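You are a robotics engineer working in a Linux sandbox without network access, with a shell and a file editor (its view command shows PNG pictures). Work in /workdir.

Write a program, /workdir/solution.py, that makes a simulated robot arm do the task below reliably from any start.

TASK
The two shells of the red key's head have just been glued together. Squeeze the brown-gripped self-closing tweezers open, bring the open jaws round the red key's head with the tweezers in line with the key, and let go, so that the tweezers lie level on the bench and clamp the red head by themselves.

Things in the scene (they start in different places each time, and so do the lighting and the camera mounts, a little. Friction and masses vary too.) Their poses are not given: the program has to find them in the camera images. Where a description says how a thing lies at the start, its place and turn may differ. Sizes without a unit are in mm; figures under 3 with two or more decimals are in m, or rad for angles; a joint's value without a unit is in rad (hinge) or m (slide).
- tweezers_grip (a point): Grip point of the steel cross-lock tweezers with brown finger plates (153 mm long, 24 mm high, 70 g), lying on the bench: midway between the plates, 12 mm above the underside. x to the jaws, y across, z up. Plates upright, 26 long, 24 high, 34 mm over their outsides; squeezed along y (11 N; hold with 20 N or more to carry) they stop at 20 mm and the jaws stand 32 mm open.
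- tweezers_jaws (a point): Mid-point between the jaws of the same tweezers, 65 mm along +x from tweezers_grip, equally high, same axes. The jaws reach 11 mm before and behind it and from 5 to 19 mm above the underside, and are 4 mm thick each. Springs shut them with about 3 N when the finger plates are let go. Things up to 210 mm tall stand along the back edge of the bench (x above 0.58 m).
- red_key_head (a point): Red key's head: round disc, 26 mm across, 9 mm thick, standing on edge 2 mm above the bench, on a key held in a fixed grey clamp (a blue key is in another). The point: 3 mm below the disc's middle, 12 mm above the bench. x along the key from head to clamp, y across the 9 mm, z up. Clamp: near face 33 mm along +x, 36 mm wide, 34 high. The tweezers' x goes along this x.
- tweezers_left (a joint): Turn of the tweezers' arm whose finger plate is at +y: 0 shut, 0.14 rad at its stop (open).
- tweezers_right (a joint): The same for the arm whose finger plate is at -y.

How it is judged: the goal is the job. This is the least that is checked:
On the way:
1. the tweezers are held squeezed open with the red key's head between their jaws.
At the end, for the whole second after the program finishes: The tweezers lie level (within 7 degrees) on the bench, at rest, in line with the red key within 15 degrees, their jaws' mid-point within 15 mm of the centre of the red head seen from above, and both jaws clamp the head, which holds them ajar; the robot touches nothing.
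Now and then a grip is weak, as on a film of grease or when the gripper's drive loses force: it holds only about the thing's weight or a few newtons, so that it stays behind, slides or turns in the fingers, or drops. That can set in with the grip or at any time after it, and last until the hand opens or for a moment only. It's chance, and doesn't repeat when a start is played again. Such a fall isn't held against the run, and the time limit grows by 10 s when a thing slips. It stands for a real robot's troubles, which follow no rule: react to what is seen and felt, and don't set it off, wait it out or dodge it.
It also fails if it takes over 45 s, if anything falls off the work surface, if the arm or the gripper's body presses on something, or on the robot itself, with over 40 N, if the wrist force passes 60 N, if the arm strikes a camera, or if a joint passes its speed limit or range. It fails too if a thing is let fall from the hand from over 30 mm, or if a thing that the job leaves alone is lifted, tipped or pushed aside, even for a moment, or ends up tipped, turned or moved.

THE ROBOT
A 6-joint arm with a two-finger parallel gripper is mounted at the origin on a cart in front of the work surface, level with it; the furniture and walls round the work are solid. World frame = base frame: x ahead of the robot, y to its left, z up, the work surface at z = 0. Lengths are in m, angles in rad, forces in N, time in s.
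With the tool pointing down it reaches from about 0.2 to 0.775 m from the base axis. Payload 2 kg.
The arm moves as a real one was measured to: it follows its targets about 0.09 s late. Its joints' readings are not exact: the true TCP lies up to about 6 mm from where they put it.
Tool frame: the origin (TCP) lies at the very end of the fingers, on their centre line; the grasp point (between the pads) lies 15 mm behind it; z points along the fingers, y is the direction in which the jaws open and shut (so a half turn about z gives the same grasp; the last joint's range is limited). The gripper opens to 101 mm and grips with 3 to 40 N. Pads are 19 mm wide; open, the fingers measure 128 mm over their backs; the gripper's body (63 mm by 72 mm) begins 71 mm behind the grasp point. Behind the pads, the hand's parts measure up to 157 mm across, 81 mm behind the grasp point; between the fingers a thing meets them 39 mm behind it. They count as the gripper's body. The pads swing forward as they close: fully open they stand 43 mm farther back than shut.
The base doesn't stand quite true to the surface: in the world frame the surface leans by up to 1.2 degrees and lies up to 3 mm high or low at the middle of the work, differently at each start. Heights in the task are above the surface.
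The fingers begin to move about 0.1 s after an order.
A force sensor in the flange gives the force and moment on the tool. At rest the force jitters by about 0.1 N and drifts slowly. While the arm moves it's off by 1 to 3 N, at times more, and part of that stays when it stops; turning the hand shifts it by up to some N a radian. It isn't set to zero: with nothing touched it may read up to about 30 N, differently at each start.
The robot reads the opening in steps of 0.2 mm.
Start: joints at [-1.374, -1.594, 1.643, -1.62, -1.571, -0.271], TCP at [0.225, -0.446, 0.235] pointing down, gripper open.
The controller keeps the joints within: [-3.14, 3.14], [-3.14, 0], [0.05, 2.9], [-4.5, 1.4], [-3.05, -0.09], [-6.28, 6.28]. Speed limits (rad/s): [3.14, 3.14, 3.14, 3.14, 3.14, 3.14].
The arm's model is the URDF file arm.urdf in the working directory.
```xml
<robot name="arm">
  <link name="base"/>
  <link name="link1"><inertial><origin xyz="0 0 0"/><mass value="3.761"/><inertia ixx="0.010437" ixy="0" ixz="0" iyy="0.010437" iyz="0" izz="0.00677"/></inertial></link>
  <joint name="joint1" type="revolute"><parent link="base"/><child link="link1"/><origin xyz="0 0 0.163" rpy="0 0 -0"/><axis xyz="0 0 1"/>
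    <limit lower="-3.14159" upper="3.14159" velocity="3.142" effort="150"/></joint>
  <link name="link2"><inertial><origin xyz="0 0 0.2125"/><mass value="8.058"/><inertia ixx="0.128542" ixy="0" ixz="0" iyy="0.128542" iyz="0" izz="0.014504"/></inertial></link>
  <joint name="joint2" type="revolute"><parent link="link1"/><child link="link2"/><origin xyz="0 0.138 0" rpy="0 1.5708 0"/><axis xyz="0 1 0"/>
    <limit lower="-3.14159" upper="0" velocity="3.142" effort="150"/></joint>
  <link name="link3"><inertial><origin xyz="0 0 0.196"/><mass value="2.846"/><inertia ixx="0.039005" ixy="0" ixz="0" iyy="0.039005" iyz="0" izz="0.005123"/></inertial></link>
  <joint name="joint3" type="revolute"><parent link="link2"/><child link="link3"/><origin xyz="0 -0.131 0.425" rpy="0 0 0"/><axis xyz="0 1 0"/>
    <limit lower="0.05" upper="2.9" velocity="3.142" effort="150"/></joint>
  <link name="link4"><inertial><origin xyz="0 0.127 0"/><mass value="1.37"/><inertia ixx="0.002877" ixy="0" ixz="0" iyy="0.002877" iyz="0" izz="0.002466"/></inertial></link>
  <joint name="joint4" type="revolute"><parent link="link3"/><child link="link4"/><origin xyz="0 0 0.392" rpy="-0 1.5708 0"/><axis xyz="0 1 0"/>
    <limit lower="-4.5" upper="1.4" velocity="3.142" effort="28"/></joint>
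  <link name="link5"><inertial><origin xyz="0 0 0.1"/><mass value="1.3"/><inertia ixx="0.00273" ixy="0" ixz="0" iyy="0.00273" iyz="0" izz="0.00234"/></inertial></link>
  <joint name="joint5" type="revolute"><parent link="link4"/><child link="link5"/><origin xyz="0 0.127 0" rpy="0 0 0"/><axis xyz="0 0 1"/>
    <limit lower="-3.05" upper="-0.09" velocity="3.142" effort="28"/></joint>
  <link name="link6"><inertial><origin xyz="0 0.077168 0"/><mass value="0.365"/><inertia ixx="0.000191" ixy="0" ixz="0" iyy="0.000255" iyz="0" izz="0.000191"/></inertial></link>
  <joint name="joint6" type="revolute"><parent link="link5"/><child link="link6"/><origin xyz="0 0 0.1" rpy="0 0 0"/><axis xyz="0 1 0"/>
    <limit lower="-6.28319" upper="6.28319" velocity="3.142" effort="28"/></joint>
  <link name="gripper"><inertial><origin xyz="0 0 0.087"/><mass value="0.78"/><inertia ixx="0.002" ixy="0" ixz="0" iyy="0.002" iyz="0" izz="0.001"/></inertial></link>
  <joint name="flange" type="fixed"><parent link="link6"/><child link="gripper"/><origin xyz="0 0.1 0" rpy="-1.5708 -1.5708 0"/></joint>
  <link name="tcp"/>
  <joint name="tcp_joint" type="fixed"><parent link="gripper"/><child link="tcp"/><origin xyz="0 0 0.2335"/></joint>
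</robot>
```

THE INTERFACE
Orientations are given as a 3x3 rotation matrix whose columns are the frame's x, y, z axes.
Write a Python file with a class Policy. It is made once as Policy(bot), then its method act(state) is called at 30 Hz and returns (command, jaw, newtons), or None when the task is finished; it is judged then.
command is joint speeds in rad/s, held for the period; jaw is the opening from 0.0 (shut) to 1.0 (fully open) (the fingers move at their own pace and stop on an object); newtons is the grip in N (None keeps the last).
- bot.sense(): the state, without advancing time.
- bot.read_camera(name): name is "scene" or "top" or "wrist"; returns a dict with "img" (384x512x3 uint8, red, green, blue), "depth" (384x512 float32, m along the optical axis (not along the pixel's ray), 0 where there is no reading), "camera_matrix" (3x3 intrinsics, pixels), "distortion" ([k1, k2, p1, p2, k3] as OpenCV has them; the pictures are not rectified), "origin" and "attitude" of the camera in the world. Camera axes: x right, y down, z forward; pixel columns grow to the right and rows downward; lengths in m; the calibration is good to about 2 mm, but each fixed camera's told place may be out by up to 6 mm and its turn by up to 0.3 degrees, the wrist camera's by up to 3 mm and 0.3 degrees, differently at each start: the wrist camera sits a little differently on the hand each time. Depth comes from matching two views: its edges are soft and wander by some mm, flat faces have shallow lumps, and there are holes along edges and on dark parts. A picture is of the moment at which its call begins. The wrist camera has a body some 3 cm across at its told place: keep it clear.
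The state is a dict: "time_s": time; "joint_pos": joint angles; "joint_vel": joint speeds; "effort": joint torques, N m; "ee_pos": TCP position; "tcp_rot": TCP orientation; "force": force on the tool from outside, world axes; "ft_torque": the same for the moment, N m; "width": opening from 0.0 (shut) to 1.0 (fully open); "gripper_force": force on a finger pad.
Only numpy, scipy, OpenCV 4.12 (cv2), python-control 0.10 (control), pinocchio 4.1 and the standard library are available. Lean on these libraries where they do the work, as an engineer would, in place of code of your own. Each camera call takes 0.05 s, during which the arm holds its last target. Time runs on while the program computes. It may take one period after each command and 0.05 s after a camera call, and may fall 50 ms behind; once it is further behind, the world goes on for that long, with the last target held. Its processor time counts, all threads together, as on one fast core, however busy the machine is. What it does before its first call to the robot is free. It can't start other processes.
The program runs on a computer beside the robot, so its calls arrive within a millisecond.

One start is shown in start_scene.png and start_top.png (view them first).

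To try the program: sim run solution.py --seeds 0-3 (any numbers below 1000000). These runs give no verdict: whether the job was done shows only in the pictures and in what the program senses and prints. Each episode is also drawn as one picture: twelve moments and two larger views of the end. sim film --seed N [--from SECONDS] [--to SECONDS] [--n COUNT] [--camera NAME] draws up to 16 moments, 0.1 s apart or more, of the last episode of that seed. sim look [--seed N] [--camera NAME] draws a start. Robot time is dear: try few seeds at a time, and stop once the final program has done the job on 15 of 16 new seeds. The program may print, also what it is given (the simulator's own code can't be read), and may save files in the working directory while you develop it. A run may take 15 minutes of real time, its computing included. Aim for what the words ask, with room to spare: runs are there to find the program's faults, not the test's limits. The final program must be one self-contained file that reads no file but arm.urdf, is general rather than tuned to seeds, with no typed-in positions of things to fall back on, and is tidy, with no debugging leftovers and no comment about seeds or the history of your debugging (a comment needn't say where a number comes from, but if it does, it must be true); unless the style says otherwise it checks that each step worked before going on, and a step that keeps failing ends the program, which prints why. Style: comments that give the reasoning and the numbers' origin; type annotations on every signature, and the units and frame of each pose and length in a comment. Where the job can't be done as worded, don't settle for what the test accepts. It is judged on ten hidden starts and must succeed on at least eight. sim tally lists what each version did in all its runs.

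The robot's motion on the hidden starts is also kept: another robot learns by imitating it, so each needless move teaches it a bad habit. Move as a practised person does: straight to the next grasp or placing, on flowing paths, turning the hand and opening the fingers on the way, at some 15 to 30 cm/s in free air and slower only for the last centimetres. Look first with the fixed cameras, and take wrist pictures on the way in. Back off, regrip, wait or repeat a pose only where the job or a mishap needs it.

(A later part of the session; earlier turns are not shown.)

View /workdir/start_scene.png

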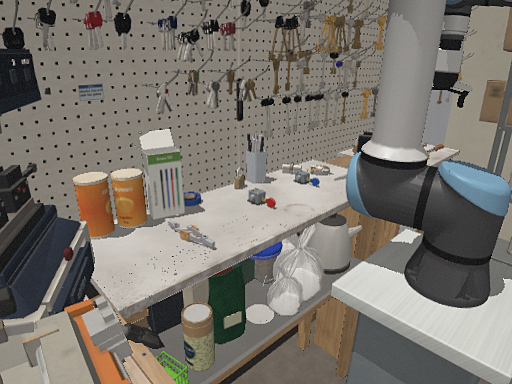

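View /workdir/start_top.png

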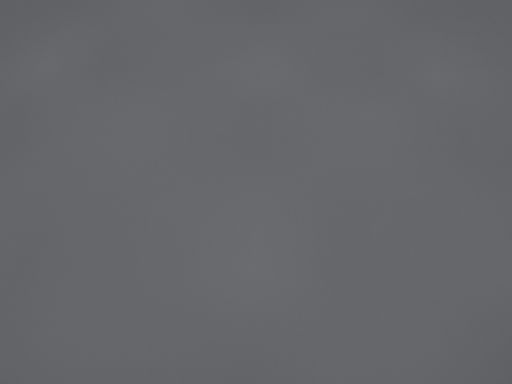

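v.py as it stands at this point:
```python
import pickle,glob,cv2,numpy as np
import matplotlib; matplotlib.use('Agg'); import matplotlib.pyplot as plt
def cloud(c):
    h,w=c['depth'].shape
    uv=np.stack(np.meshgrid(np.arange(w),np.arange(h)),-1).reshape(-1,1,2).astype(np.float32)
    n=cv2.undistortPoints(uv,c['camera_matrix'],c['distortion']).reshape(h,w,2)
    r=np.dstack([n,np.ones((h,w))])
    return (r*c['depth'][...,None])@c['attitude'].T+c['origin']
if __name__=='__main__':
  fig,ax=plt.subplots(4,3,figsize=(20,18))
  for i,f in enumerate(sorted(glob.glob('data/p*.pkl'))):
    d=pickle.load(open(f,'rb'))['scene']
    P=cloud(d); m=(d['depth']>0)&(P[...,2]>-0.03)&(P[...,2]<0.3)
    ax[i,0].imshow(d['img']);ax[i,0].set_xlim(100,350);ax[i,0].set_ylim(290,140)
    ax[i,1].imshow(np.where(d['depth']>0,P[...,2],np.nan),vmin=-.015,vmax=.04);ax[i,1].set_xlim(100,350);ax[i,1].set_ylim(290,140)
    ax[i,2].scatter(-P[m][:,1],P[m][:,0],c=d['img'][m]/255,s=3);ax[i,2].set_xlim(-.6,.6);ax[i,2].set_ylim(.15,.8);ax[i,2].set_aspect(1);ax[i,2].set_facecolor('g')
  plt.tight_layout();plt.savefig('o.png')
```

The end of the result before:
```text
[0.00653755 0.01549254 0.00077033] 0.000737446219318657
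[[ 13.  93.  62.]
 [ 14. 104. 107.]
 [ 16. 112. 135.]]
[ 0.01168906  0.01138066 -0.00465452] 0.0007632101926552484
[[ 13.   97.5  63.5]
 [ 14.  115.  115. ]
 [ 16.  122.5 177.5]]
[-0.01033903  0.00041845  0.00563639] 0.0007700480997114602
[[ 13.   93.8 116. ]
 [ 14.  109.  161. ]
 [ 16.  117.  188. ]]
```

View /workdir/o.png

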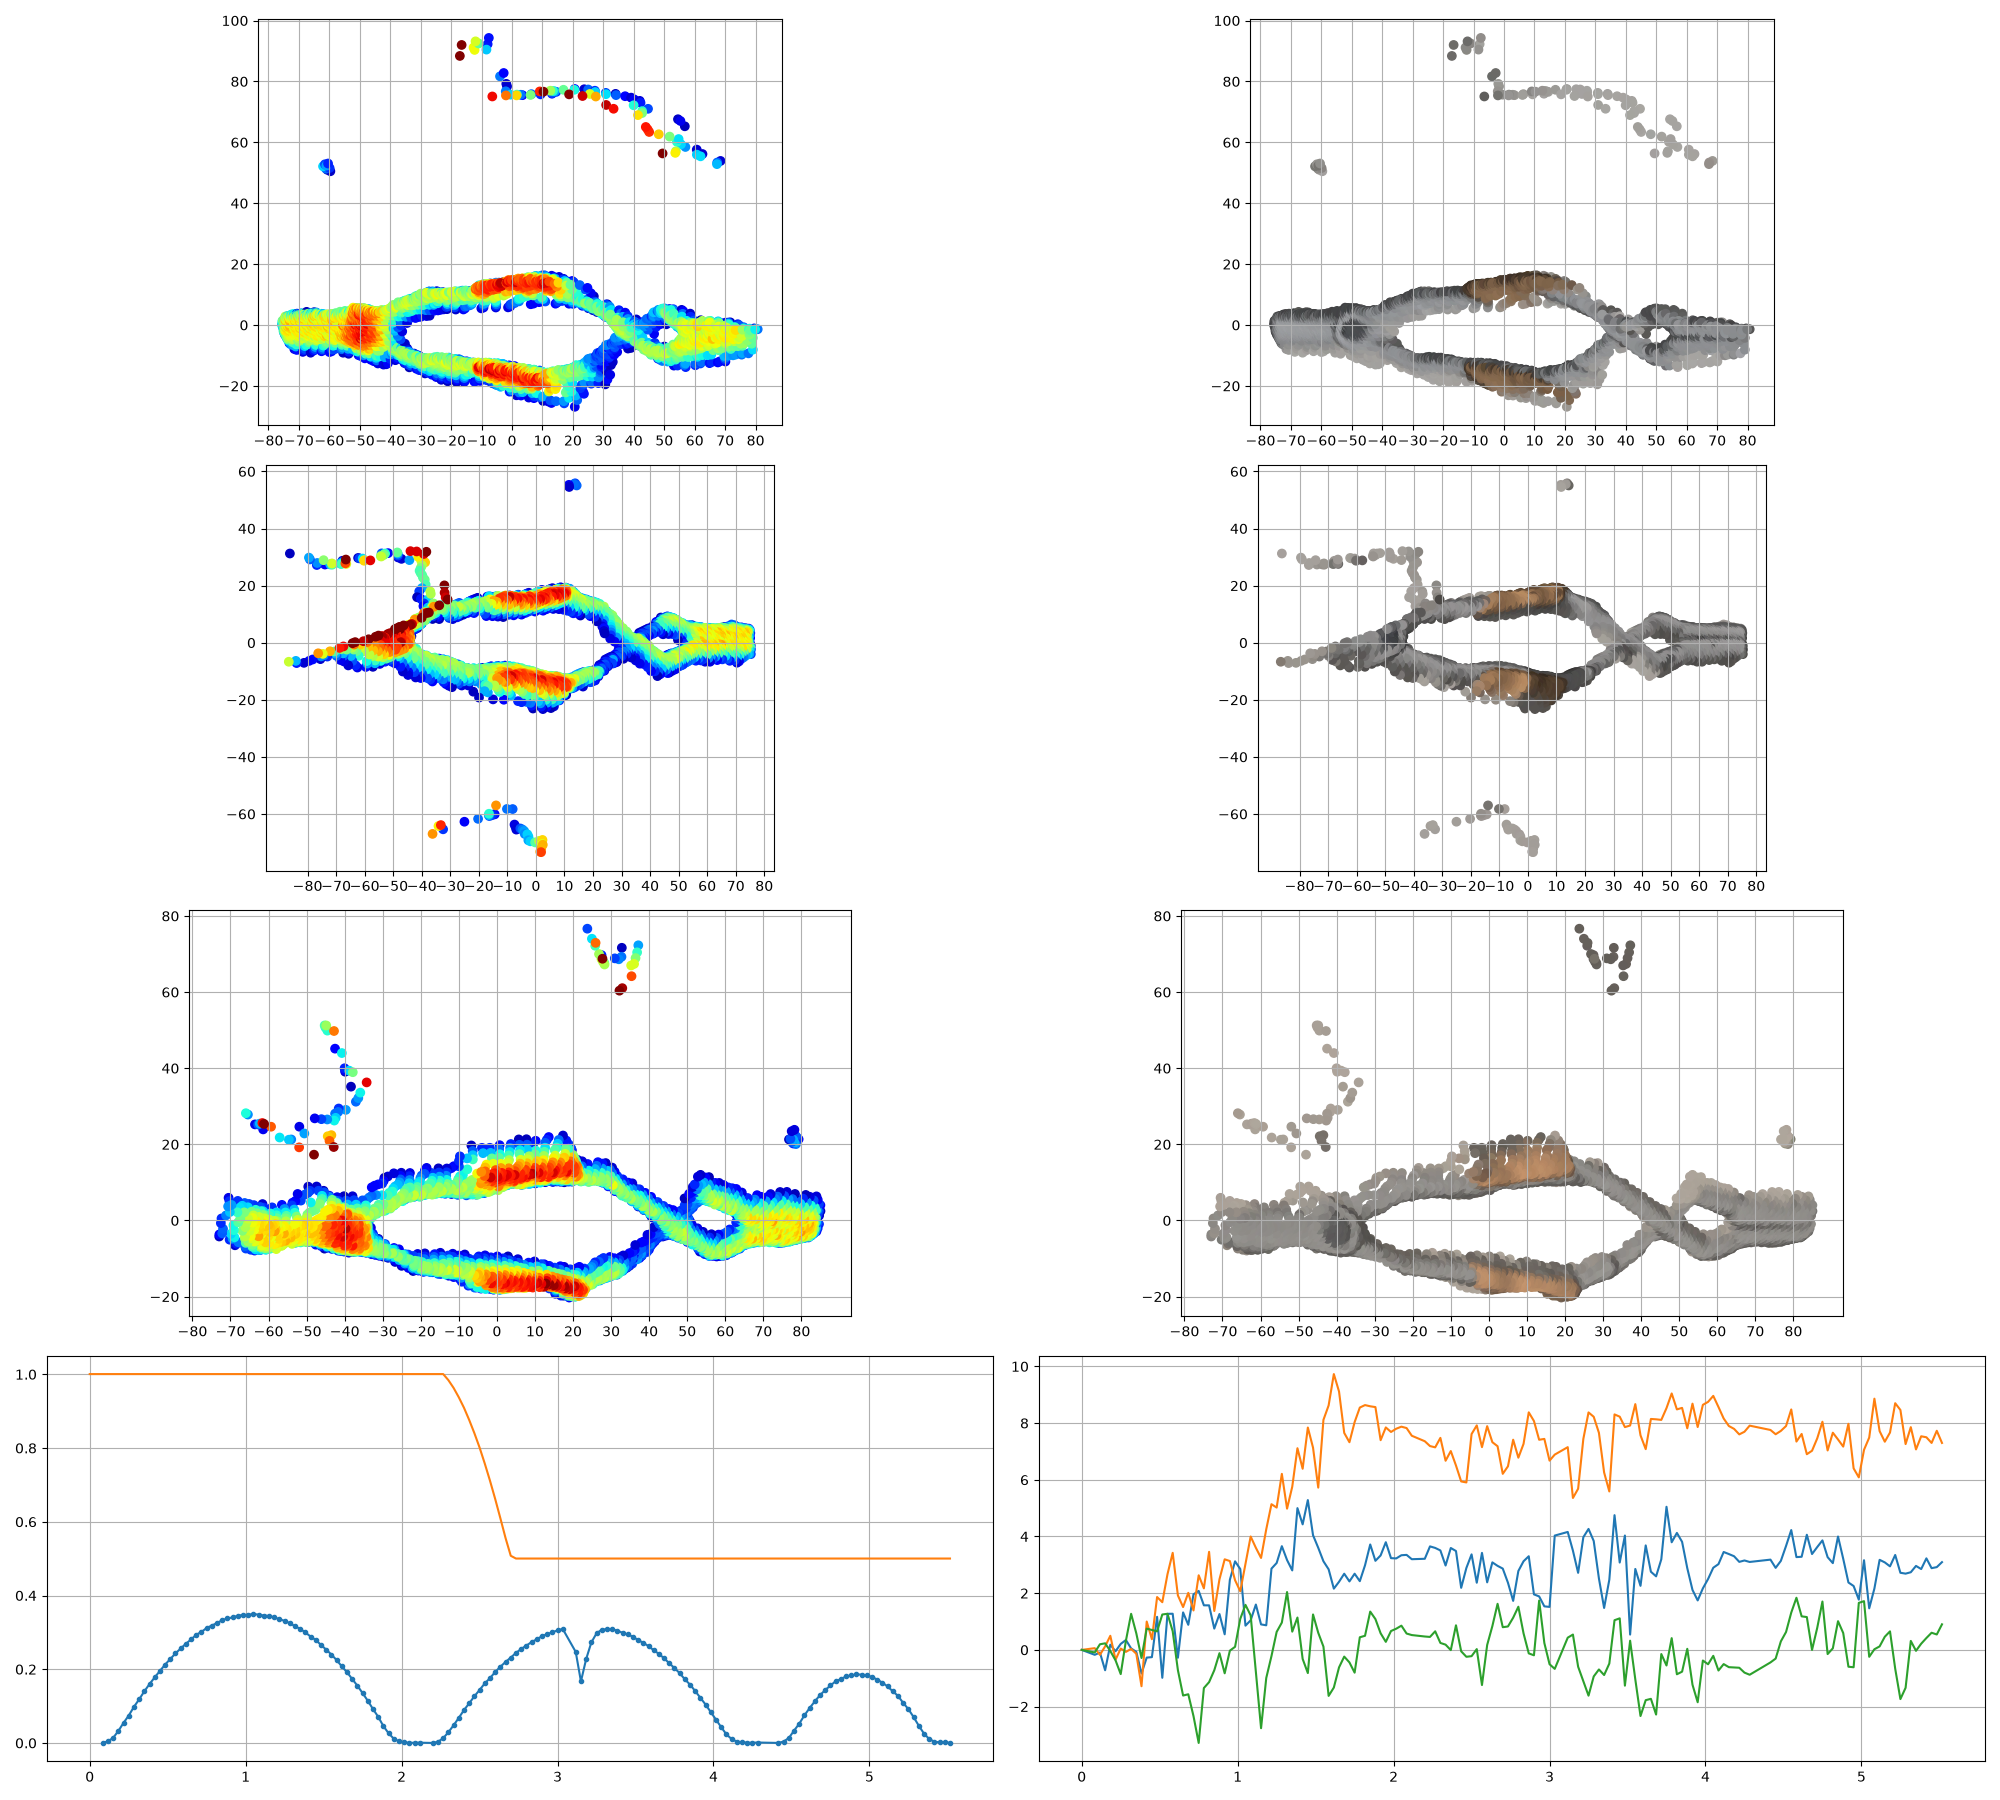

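```bash
cd /workdir; python3 - <<'E'
import pickle,glob,cv2,numpy as np
from v import *
def plane(c):
    P=cloud(c)
    m=(c['depth']>0)&(abs(P[...,2])<.015)&(P[...,0]>.36)&(P[...,0]<.58)&(abs(P[...,1])<.42);m0=m.copy()
    for t in (.008,.005,.004,.003):
        A=np.c_[P[m][:,:2],np.ones(m.sum())];k=np.linalg.lstsq(A,P[m][:,2],rcond=None)[0]
        H=P[...,2]-P[...,:2]@k[:2]-k[2]; m=m0&(abs(H)<t)
    print(c['name'],k.round(4),(k@[.45,.1,1]).round(4),H[m].std().round(4));return P,H
fig,ax=plt.subplots(3,3,figsize=(20,16))
for i,f in enumerate(sorted(glob.glob('data/q*.pkl'))):
    p,l=pickle.load(open(f,'rb'))
    for c in p: plane(c)
    c=p[1];P,H=plane(c)
    hsv=cv2.cvtColor(c['img'],cv2.COLOR_RGB2HSV)
    br=(hsv[...,1]>130)&((hsv[...,0]<6)|(hsv[...,0]>172))&(H>.006)&(H<.04)&(P[...,0]>.36)
    print(np.percentile(hsv[br],[5,50,95],axis=0))
    g=np.median(P[br&(H>.02)],0)[:2]
    s=(H>.006)&(c['depth']>0)&(np.linalg.norm(P[...,:2]-g,axis=2)<.09)
    a=np.median(P[s&(H>.031)],0)[:2]-g;a/=np.linalg.norm(a);R=np.array([a,[-a[1],a[0]]])
    q=(P[s][:,:2]-g)@R.T*1000
    ax[i,0].scatter(*q.T,c=H[s]*1000,vmin=5,vmax=38,cmap='jet');ax[i,1].scatter(*q.T,c=c['img'][s]/255);ax[i,2].scatter(q[:,0],H[s]*1000,c=c['img'][s]/255)
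    for a in ax[i]:a.set_aspect(1);a.grid();a.set_xticks(range(-20,81,10))
    for c in p[1],p[-1]:
        P=cloud(c);st=c['st'];T=(P-st['ee_pos'])@st['tcp_rot'];m=(c['depth']>0)&(c['img'].max(2)<45)&(T[...,2]<.01)
        m=cv2.erode((c['img'].max(2)<45).astype('uint8'),np.ones((5,5)))>0; m&=(c['depth']>0)&(T[...,2]<.01)&(abs(T[...,0])<.03)
        m2=(c['depth']>0)&(T[...,2]<-.03)&(c['depth']<.16)
        print('w',st['width'],'tip',np.percentile(T[m][:,2],99.5),np.percentile(T[m2][:,1],[.2,99.8]))
plt.tight_layout();plt.savefig('o.png')
E
```

View /workdir/o.png

```text
scene [-0.      0.0169  0.0008] 0.0024 0.0015
wrist [0.0041 0.0095 0.0037] 0.0065 0.0009
wrist [0.0052 0.0121 0.0032] 0.0067 0.0009
wrist [0.0062 0.0162 0.0011] 0.0055 0.0009
scene [-0.0016  0.0177  0.0012] 0.0022 0.0015
wrist [0.0063 0.016  0.0008] 0.0052 0.0008
wrist [0.0041 0.0095 0.0037] 0.0065 0.0009
[[  0.  153.8  79. ]
 [  1.  182.   88. ]
 [179.  203.  172. ]]
w 1.0006746031746032 tip -0.049101084471273725 [-0.07974347  0.07717773]
w 0.5003373015873016 tip -0.015290750413495993 [-0.05118129  0.05518946]
scene [ 0.0033  0.0175 -0.009 ] -0.0058 0.0014
wrist [ 0.0089  0.0054 -0.0042] 0.0003 0.0009
wrist [ 0.01    0.0078 -0.0036] 0.0017 0.0009
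wrist [ 0.011   0.012  -0.0041] 0.002 0.0009
scene [ 0.0016  0.0171 -0.0083] -0.0059 0.0014
wrist [ 0.0113  0.0117 -0.0045] 0.0017 0.0008
wrist [ 0.0089  0.0054 -0.0042] 0.0003 0.0009
[[  0.   167.05  98.  ]
 [  1.   188.   140.  ]
 [  4.   199.   169.95]]
w 1.0006746031746032 tip -0.04618433591420791 [-0.08118934  0.07666387]
w 0.5003373015873016 tip -0.014318290444900449 [-0.05104034  0.05314987]
scene [-0.0209  0.0028  0.0068] -0.0023 0.0014
wrist [-0.0135 -0.0054  0.0072] 0.0006 0.0009
wrist [-0.012 -0.003  0.007] 0.0013 0.0009
wrist [-0.0108  0.0007  0.0056] 0.0008 0.0009
scene [-0.018   0.0022  0.0055] -0.0024 0.0015
wrist [-0.0107  0.0005  0.0058] 0.001 0.0008
wrist [-0.0135 -0.0054  0.0072] 0.0006 0.0009
[[  1.   137.1  163.  ]
 [  1.5  154.   197.  ]
 [  3.   160.45 209.45]]
w 1.0006746031746032 tip -0.04813454773637253 [-0.08405681  0.07697321]
w 0.5003373015873016 tip -0.02049979688464738 [-0.05398583  0.05086957]
```

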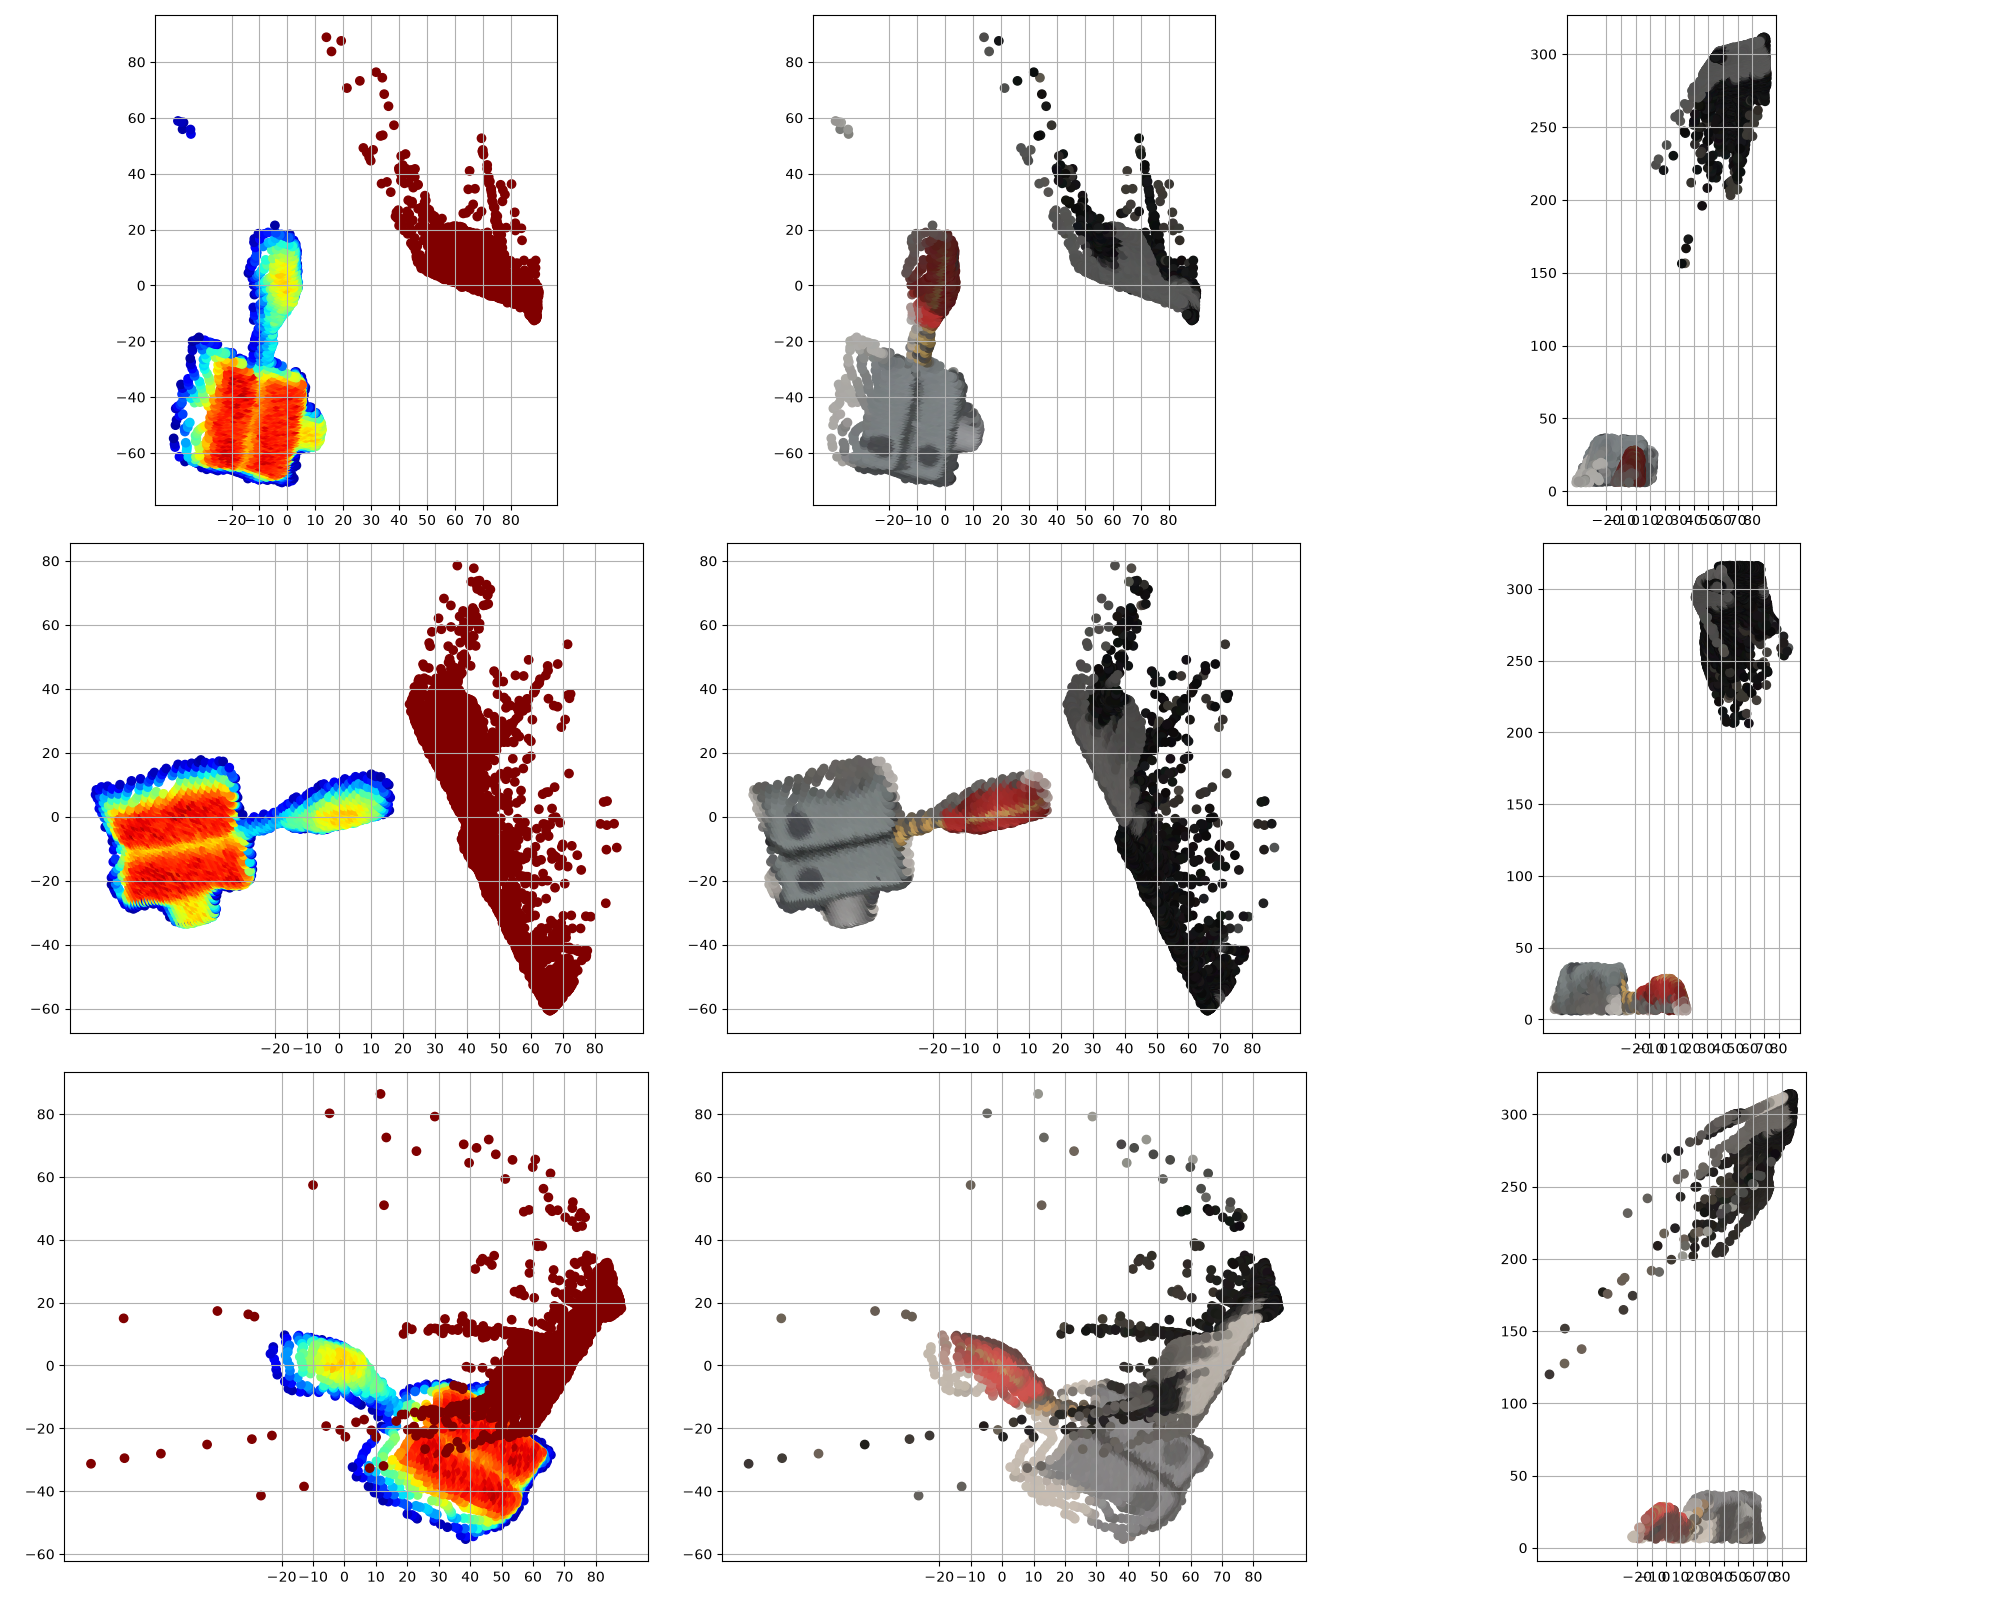

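```bash
cd /workdir; cat > part_vision.py <<'E'
"""Clamp the red key's head with the self-closing tweezers.

The scene camera finds the tweezers and the key roughly (the top camera's view is blocked), and
wrist pictures taken on the way in refine them. The hand takes the tweezers from above with the
wrist camera on the side of their jaws, so that jaws and key are later seen in one picture and the
errors of the joints and of the camera's mount cancel.

Units are m, rad, s and N. Frames:
  world     the robot's base frame.
  thing     origin on the bench under the grip point (tweezers) or the head's middle (key);
            x to the jaws or to the clamp, z up.
  hand      the tool frame turned upright: origin at the TCP, x to the camera's side, z up the wrist.
  stance    the hand frame in the world as the six numbers x, y, z, roll, pitch, yaw.
"""
from collections import deque
from dataclasses import dataclass
from typing import Any, Callable, Generator, Iterator, Optional

import cv2
import numpy as np
import pinocchio as pin

Array = np.ndarray
Steps = Generator[None, None, Any]  # a piece of behaviour; it yields once per control period

# ---- The bench (world frame). The back limit is the task's; the others were read off the scene
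# camera's depth picture and lie just inside the bench's edges.
BENCH_X = (0.35, 0.58)
BENCH_Y = (-0.44, 0.44)

# ---- The things (thing frames), from the task unless said otherwise.
JAWS_AHEAD = 0.065  # grip point to the jaws' mid-point
JAW_TIP = 0.076  # grip point to the jaws' ends; the heel is as far behind
JAW_TOP = 0.019
PLATE_TOP = 0.024
CLAMP_TOP = 0.034
SQUEEZED = 0.020  # over the plates at their stop
RELAXED = 0.038  # over the plates' front ends when let go: 34 mm at their middles, splayed 0.14 rad
PIVOT_X = -0.050  # each plate travels 7 mm in 0.14 rad
CLAMPING_TURN = 0.04  # turn of each arm with the 9 mm head between the jaws, 115 mm from the pivot


# ======================================================================================= seeing

@dataclass
class Shape:
    """A thing as a cloud of points, to be drawn and compared with a picture."""
    points: Array  # (n, 3) thing frame, lowest first
    tinted: Array  # (n,) 1 where the point has the thing's telltale colour
    hues: tuple[int, int, int]  # that colour: middle hue, hue tolerance, least saturation (OpenCV HSV)


@dataclass
class Sighting:
    """Where a picture shows a thing lying on the bench."""
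    frame: pin.SE3  # the thing's frame in the world
    fit: float  # correlation of drawing and picture, 1 at best
    seen: float  # share of the drawing that is neither hidden nor outside the picture


def wall(start: tuple[float, float], end: tuple[float, float], thickness: float,
         bottom: float, top: float) -> Array:
    """Points (m) on the skin of an upright slab between two xy places. Arguments in mm."""
    along = np.subtract(end, start, dtype=float)
    length = np.linalg.norm(along)
    spans = (0, length), (-thickness / 2, thickness / 2), (bottom, top)
    grid = np.stack(np.meshgrid(*(np.linspace(a, b, int(b - a) + 1) for a, b in spans)), axis=-1)
    skin = np.ones(grid.shape[:3], bool)
    skin[1:-1, 1:-1, :-1] = False
    turn = pin.rpy.rpyToMatrix(0.0, 0.0, np.arctan2(along[1], along[0]))
    return (grid[skin] @ turn.T + [*start, 0]) / 1000


def make_shape(plain: list[Array], tinted: list[Array], hues: tuple[int, int, int]) -> Shape:
    """Join lists of points (thing frame, m) into a Shape."""
    points = np.vstack(plain + tinted)
    order = np.argsort(points[:, 2], kind="stable")
    return Shape(points[order], (order >= sum(map(len, plain))).astype(np.float32), hues)


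def tweezers_shape(turn: float) -> Shape:
    """The tweezers with each arm turned open by `turn` (rad). The arms' bends, the pivot and the
    heel were measured in wrist depth pictures; plates and jaws are as the task gives them."""
    steel = [wall((-77, 0), (-56, 0), 9, 5, 19), wall((-56, 0), (-44, 0), 11, 0, 24)]
    plates = []
    pivot = np.array([PIVOT_X, 0, 0])
    for side, crossing in ((1, (13, 18)), (-1, (6, 11))):  # one arm crosses over the other
        arm = [wall((-45, 4), (-28, 11), 2, 7, 17), wall((-28, 11), (-13, 13), 2, 7, 17),
               wall((13, 15), (22, 12), 2, 7, 17), wall((22, 12), (45, -7), 2, *crossing),
               wall((45, -7), (54, -2), 2, 7, 17), wall((54, -2), (76, -2), 3, 5, 19),
               wall((-13, 13.2), (13, 16.8), 3, 0, 24)]
        swing = pin.rpy.rpyToMatrix(0.0, 0.0, -turn)
        arm = [((part - pivot) @ swing.T + pivot) * [1, side, 1] for part in arm]
        steel += arm[:-1]
        plates += arm[-1:]
    return make_shape(steel, plates, hues=(14, 6, 70))


def key_shape() -> Shape:
    """The red key in its clamp. The blade, the block's top and its knob were measured in wrist
    depth pictures; the head is as the task gives it."""
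    head = [wall((x - 0.5, 0), (x + 0.5, 0), 8, 15 - half, 15 + half)
            for x in np.arange(-12.0, 13.0) for half in [np.sqrt(13 ** 2 - x ** 2)]]
    rest = [wall((13, 0), (33, 0), 2, 11, 19), wall((33, 0), (67, 0), 30, 0, 34),
            wall((50, 15), (50, 23), 13, 14, 27)]
    return make_shape(rest, head, hues=(0, 7, 110))


class View:
    """One picture, as points in the world and heights above the bench."""

    def __init__(self, picture: dict[str, Any]) -> None:
        self.picture = picture
        self.eye = picture["origin"]  # world frame
        depth = picture["depth"]
        pixels = np.indices(depth.shape, np.float32)[::-1].reshape(2, -1).T.copy()
        slopes = cv2.undistortPoints(pixels[:, None], picture["camera_matrix"], picture["distortion"])
        rays = np.dstack([slopes.reshape(*depth.shape, 2), np.ones_like(depth)])
        self.points = cv2.transform(rays * depth[..., None], np.c_[picture["attitude"], self.eye])  # world
        self.measured = depth > 0
        x, y = self.points[..., 0], self.points[..., 1]
        self.over_bench = (self.measured & (x > BENCH_X[0]) & (x < BENCH_X[1])
                           & (y > BENCH_Y[0]) & (y < BENCH_Y[1]))
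        self.plane = self._fit_bench()  # z = a x + b y + c, world frame
        a, b, c = self.plane
        self.height = cv2.transform(self.points, np.array([[-a, -b, 1, -c]]))
        self.hsv = cv2.cvtColor(picture["img"], cv2.COLOR_RGB2HSV)

    def _fit_bench(self) -> Array:
        """Fit the bench's plane, dropping what stands on it in ever narrower bands."""
        points = self.points[::4, ::4][self.over_bench[::4, ::4]].astype(float)
        terms = np.c_[points[:, :2], np.ones(len(points))]
        plane = np.zeros(3)
        for band in (0.02, 0.008, 0.004, 0.003):
            near = np.abs(points[:, 2] - terms @ plane) < band
            plane = np.linalg.lstsq(terms[near], points[near, 2], rcond=None)[0]
        return plane

    def tint(self, shape: Shape) -> Array:
        """Mask of the pixels that have the shape's colour."""
        hue, tolerance, saturation = shape.hues
        near_hue = np.abs((np.arange(256) - hue + 90) % 180 - 90) <= tolerance
        return near_hue[self.hsv[..., 0]] & (self.hsv[..., 1] >= saturation) & (self.hsv[..., 2] >= 35)

    def search(self, shape: Shape) -> Optional[Sighting]:
        """Find a shape anywhere on the bench: try every heading at the largest patches of its colour."""
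        low = (self.height > 0.002) & (self.height < CLAMP_TOP)
        spots = self.points[self.tint(shape) & self.over_bench & low][:, :2]
        best = None
        for _ in range(3):
            if len(spots) < 4:
                break
            sample = spots[::len(spots) // 200 + 1]
            crowd = (np.linalg.norm(sample[:, None] - sample, axis=2) < 0.025).sum(axis=1)
            patch = np.linalg.norm(spots - sample[crowd.argmax()], axis=1) < 0.045
            matcher = Matcher(self, shape, spots[patch].mean(axis=0), slack=0.03, cell=0.002)
            spots = spots[~patch]
            headings = np.radians(np.arange(0, 360, 10))
            rough = headings[np.argmax([matcher.at(heading).fit for heading in headings])]
            found = matcher.either_way(rough, np.radians(4))
            if best is None or found.fit > best.fit:
                best = found
        return best


def frame_on_bench(plane: Array, place: Array, heading: float) -> pin.SE3:
    """The world frame of a thing that lies on the plane z = a x + b y + c at `place` (world xy)."""
    up = np.array([-plane[0], -plane[1], 1.0])
    ahead = np.array([np.cos(heading), np.sin(heading), plane[:2] @ [np.cos(heading), np.sin(heading)]])
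    axes = np.column_stack([ahead, np.cross(up, ahead), up])
    return pin.SE3(axes / np.linalg.norm(axes, axis=0), np.array([*place, plane @ [*place, 1]]))


def heading_of(frame: pin.SE3) -> float:
    """Direction of a frame's x axis, seen from above."""
    return float(np.arctan2(frame.rotation[1, 0], frame.rotation[0, 0]))


class Matcher:
    """Compares a view with drawings of a shape near one place.

    Both are projected along the camera's rays on to a level grid at half the things' height. There,
    moving the thing only shifts its drawing, so one correlation tries all places for a heading.
    """
    LEVEL = 0.012  # the grid's height above the bench
    HEIGHT_UNIT = 0.02  # a height of this much weighs as much as the right colour
    HIDING = 0.042  # what is higher than this above the bench (the hand) hides things

    def __init__(self, view: View, shape: Shape, place: Array, slack: float, cell: float) -> None:
        """`place` is world xy, `slack` how far from it to look and `cell` the grid's pitch."""
        self.view, self.shape, self.place, self.cell = view, shape, place, cell
        self.slack = int(slack / cell)  # cells
        self.eye = view.eye - [*place, view.plane @ [*place, 1]]  # from the bench at `place`, world axes
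        slant = np.linalg.norm(self.eye[:2]) / self.eye[2]
        self.half = int((0.095 + 0.025 * slant) / cell) + self.slack  # cells; holds any drawing
        # Depth edges are soft by about 1.5 pixels, so the drawings are blurred as much.
        pixel = np.linalg.norm(self.eye) / view.picture["camera_matrix"][0, 0]
        self.blur = max(1.5 * pixel / cell, 1.0)  # cells

        corner = np.array([-self.half * cell, -self.half * cell, self.LEVEL]) - self.eye
        grid_to_ray = view.picture["attitude"].T @ np.column_stack([[cell, 0, 0], [0, cell, 0], corner])
        maps = cv2.initUndistortRectifyMap(
            view.picture["camera_matrix"], view.picture["distortion"], np.linalg.inv(grid_to_ray),
            np.eye(3), (2 * self.half + 1,) * 2, cv2.CV_32FC1)

        def on_grid(layer: Array) -> Array:
            return cv2.remap(layer.astype(np.float32), *maps, cv2.INTER_LINEAR)

        hidden = cv2.dilate((view.measured & (view.height > self.HIDING)).astype(np.uint8), np.ones((7, 7)))
        usable = view.measured & (hidden == 0)
        self.weight = on_grid(usable)
        self.layers = np.dstack([on_grid(usable * np.clip(view.height, 0, None)) / self.HEIGHT_UNIT,
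                                 on_grid(usable & view.tint(shape))])

    def _draw(self, heading: float) -> tuple[Array, Array]:
        """The shape's height and colour layers, and the cell at which their first corner lies."""
        points = self.shape.points
        turned = points[:, :2] @ pin.rpy.rpyToMatrix(0.0, 0.0, heading)[:2, :2].T
        stretch = (self.eye[2] - self.LEVEL) / (self.eye[2] - points[:, 2:])
        cells = np.rint((self.eye[:2] + (turned - self.eye[:2]) * stretch) / self.cell).astype(int)
        limit = self.half - self.slack
        first = np.maximum(cells.min(axis=0) - 4, -limit)
        last = np.minimum(cells.max(axis=0) + 4, limit)
        column, row = (np.clip(cells, first, last) - first).T
        drawing = np.zeros((*(last - first + 1)[::-1], 2), np.float32)
        # Along a ray the highest point is the nearest, and it is written last.
        drawing[row, column] = np.c_[points[:, 2] / self.HEIGHT_UNIT, self.shape.tinted]
        return cv2.GaussianBlur(drawing, (0, 0), self.blur), first + self.half

    def at(self, heading: float) -> Sighting:
        """The best place for one heading."""
        drawing, (column, row) = self._draw(heading)
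        rows, columns = drawing.shape[:2]
        window = np.s_[row - self.slack:row + rows + self.slack, column - self.slack:column + columns + self.slack]
        energy = (drawing ** 2).sum(axis=2)
        shown = cv2.matchTemplate(self.weight[window], energy, cv2.TM_CCORR)
        # The floor keeps a drawing that is almost wholly hidden from scoring well.
        score = (cv2.matchTemplate(self.layers[window], drawing, cv2.TM_CCORR)
                 / np.sqrt(np.maximum(shown, 0.15 * energy.sum())))
        i, j = np.unravel_index(score[1:-1, 1:-1].argmax(), np.subtract(score.shape, 2))
        i, j = i + 1, j + 1
        shift = np.array([j + vertex(score[i, j - 1:j + 2]), i + vertex(score[i - 1:i + 2, j])]) - self.slack
        under = self.layers[window][i:i + rows, j:j + columns]
        around = cv2.dilate((energy > 0.01).astype(np.uint8), np.ones((9, 9))) > 0
        fit = score[i, j] / np.sqrt((under[around] ** 2).sum() + 1e-6)
        frame = frame_on_bench(self.view.plane, self.place + shift * self.cell, heading)
        return Sighting(frame, float(fit), float(shown[i, j] / energy.sum()))

    def near(self, heading: float, step: float) -> Sighting:
        """The best pose, found by climbing from `heading` in steps of `step`."""
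        fits = [self.at(heading + k * step).fit for k in (-1, 0, 1)]
        for _ in range(5):
            way = int(np.argmax(fits)) - 1
            if way == 0:
                break
            heading += way * step
            new = self.at(heading + way * step).fit
            fits = fits[1:] + [new] if way > 0 else [new] + fits[:2]
        return self.at(heading + vertex(fits) * step)

    def either_way(self, heading: float, step: float) -> Sighting:
        """As near(), but also end for end: from afar the tweezers' two ends look much alike."""
        return max(self.near(heading, step), self.near(heading + np.pi, step), key=lambda found: found.fit)


def vertex(values: Any) -> float:
    """Where the parabola through three values at -1, 0 and 1 peaks, kept within that range."""
    left, middle, right = values
    return float(np.clip((right - left) / max(2 * (2 * middle - left - right), 1e-9), -1, 1))
E
cat > tv.py <<'E'
import pickle,glob,time
from part_vision import *
cv2.setNumThreads(1)
TW,KEY=tweezers_shape(0),key_shape();print(len(TW.points),len(KEY.points))
def d(s): return 'None' if s is None else f'{s.frame.translation[:2].round(4)} {np.degrees(heading_of(s.frame)):7.1f} fit {s.fit:.3f} seen {s.seen:.2f}'
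if __name__=='__main__':
  for f in sorted(glob.glob('data/q*.pkl')):
    p,l=pickle.load(open(f,'rb'));print(f)
    for c in p:
        t=time.time();v=View(c);t1=time.time();a=v.search(TW);t2=time.time();b=v.search(KEY)
        print(c['name'],d(a),'|',d(b),f'{t1-t:.3f} {t2-t1:.3f}')
        if a:
            t=time.time();m=Matcher(v,TW,a.frame.translation[:2],.018,.001 if c['name']=='wrist' else .002);r=m.near(heading_of(a.frame),.04);t=time.time()-t
            print('     ',d(r),' flip',d(m.near(heading_of(a.frame)+np.pi,.04)),round(t,3))
E
OMP_NUM_THREADS=1 python3 tv.py
```

```text
10440 16226
data/q1799221427011.pkl
scene [0.4302 0.3798]   155.4 fit 0.880 seen 0.96 | [ 0.4818 -0.2211]     9.8 fit 0.978 seen 0.93 0.021 0.390
      [0.4301 0.3797]   155.3 fit 0.880 seen 0.96  flip [0.4304 0.3798]   -24.2 fit 0.861 seen 0.96 0.011
wrist [ 0.6018 -0.3138]   -97.5 fit 0.769 seen 0.25 | [ 0.4907 -0.2204]     8.2 fit 0.976 seen 0.99 0.019 0.343
      [ 0.6026 -0.3118]   -94.7 fit 0.786 seen 0.25  flip [ 0.6037 -0.306 ]    81.8 fit 0.824 seen 0.18 0.022
wrist [0.4432 0.3728]   158.3 fit 0.622 seen 0.13 | [ 0.5131 -0.2415]    53.5 fit 0.882 seen 0.16 0.018 0.225
      [0.4441 0.3719]   156.3 fit 0.656 seen 0.15  flip [0.4418 0.3719]   -12.9 fit 0.624 seen 0.15 0.022
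wrist [0.4398 0.3827]   156.7 fit 0.921 seen 1.00 | None 0.018 0.116
      [0.4395 0.3824]   156.7 fit 0.934 seen 0.99  flip [0.4398 0.3826]   -22.9 fit 0.754 seen 0.99 0.017
scene [0.4307 0.3794]   155.4 fit 0.895 seen 0.94 | [ 0.4857 -0.2277]     8.8 fit 0.994 seen 0.82 0.016 0.373
      [0.4312 0.3793]   155.4 fit 0.896 seen 0.94  flip [0.435  0.3778]   -24.1 fit 0.866 seen 0.94 0.011
wrist [0.4401 0.3814]   156.5 fit 0.918 seen 0.99 | None 0.017 0.114
      [0.4391 0.3822]   156.6 fit 0.939 seen 0.99  flip [0.4406 0.3814]   -22.7 fit 0.779 seen 0.99 0.018
data/q1799221427036.pkl
scene [0.435  0.2694]   -24.3 fit 0.907 seen 0.92 | [ 0.4979 -0.1428]   -15.4 fit 0.980 seen 0.87 0.020 0.388
      [0.435  0.2691]   -24.4 fit 0.907 seen 0.91  flip [0.4354 0.2694]   154.9 fit 0.871 seen 0.91 0.011
wrist [ 0.5691 -0.3533]  -163.0 fit 0.735 seen 0.27 | [ 0.5027 -0.1552]   -14.9 fit 0.977 seen 0.99 0.017 0.329
      [ 0.5691 -0.3534]  -163.1 fit 0.795 seen 0.29  flip [ 0.568  -0.3519]    19.7 fit 0.774 seen 0.31 0.017
wrist [0.4433 0.2608]   -23.3 fit 0.891 seen 0.99 | [ 0.503  -0.1523]   -16.0 fit 0.978 seen 0.95 0.018 0.344
      [0.4426 0.2611]   -23.3 fit 0.898 seen 0.99  flip [0.4415 0.2618]   155.6 fit 0.807 seen 0.99 0.017
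wrist [0.4405 0.2646]   -23.9 fit 0.917 seen 0.99 | None 0.017 0.224
      [0.4409 0.2645]   -23.9 fit 0.924 seen 0.99  flip [0.4425 0.2637]   156.4 fit 0.804 seen 0.99 0.017
scene [0.4373 0.2681]   -23.8 fit 0.907 seen 0.95 | [ 0.4961 -0.1417]   -10.3 fit 0.990 seen 0.87 0.017 0.379
      [0.4369 0.2681]   -23.9 fit 0.908 seen 0.95  flip [0.4371 0.2683]   155.5 fit 0.855 seen 0.97 0.011
wrist [0.441  0.2645]   -24.1 fit 0.905 seen 0.81 | None 0.018 0.115
      [0.4407 0.2642]   -24.0 fit 0.921 seen 0.82  flip [0.4393 0.2645]   157.5 fit 0.772 seen 0.88 0.017
data/q1799221427395.pkl
scene [0.4603 0.2395]    62.6 fit 0.927 seen 0.96 | [ 0.4026 -0.1808]     2.0 fit 0.991 seen 0.93 0.017 0.377
      [0.4606 0.2394]    62.5 fit 0.929 seen 0.96  flip [0.4608 0.2396]  -115.3 fit 0.907 seen 0.95 0.012
wrist [ 0.5248 -0.326 ]   161.3 fit 0.553 seen 0.82 | [ 0.4066 -0.1888]    -1.3 fit 0.969 seen 0.99 0.017 0.343
      [ 0.5241 -0.3263]   159.7 fit 0.560 seen 0.82  flip [ 0.5286 -0.3249]   -16.4 fit 0.531 seen 0.90 0.022
wrist [ 0.4521 -0.1961]   -11.1 fit 0.533 seen 0.94 | [ 0.4084 -0.1865]    -1.4 fit 0.954 seen 1.00 0.018 0.223
      [ 0.4582 -0.1962]    -9.5 fit 0.545 seen 0.94  flip [ 0.4611 -0.197 ]   171.0 fit 0.522 seen 0.88 0.021
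wrist [0.4625 0.241 ]    60.9 fit 0.919 seen 0.99 | None 0.017 0.224
      [0.4628 0.2407]    61.0 fit 0.930 seen 0.99  flip [0.4633 0.2422]  -119.4 fit 0.801 seen 1.00 0.019
scene [0.4606 0.2391]    63.1 fit 0.924 seen 0.99 | [ 0.4011 -0.1805]     0.2 fit 0.986 seen 0.93 0.016 0.370
      [0.4608 0.2392]    63.1 fit 0.925 seen 0.99  flip [0.4606 0.2393]  -114.5 fit 0.899 seen 1.00 0.011
wrist [0.463  0.2412]    61.2 fit 0.904 seen 0.99 | None 0.017 0.328
      [0.4628 0.2411]    61.4 fit 0.916 seen 0.99  flip [0.4621 0.2399]  -119.1 fit 0.786 seen 0.99 0.018
```

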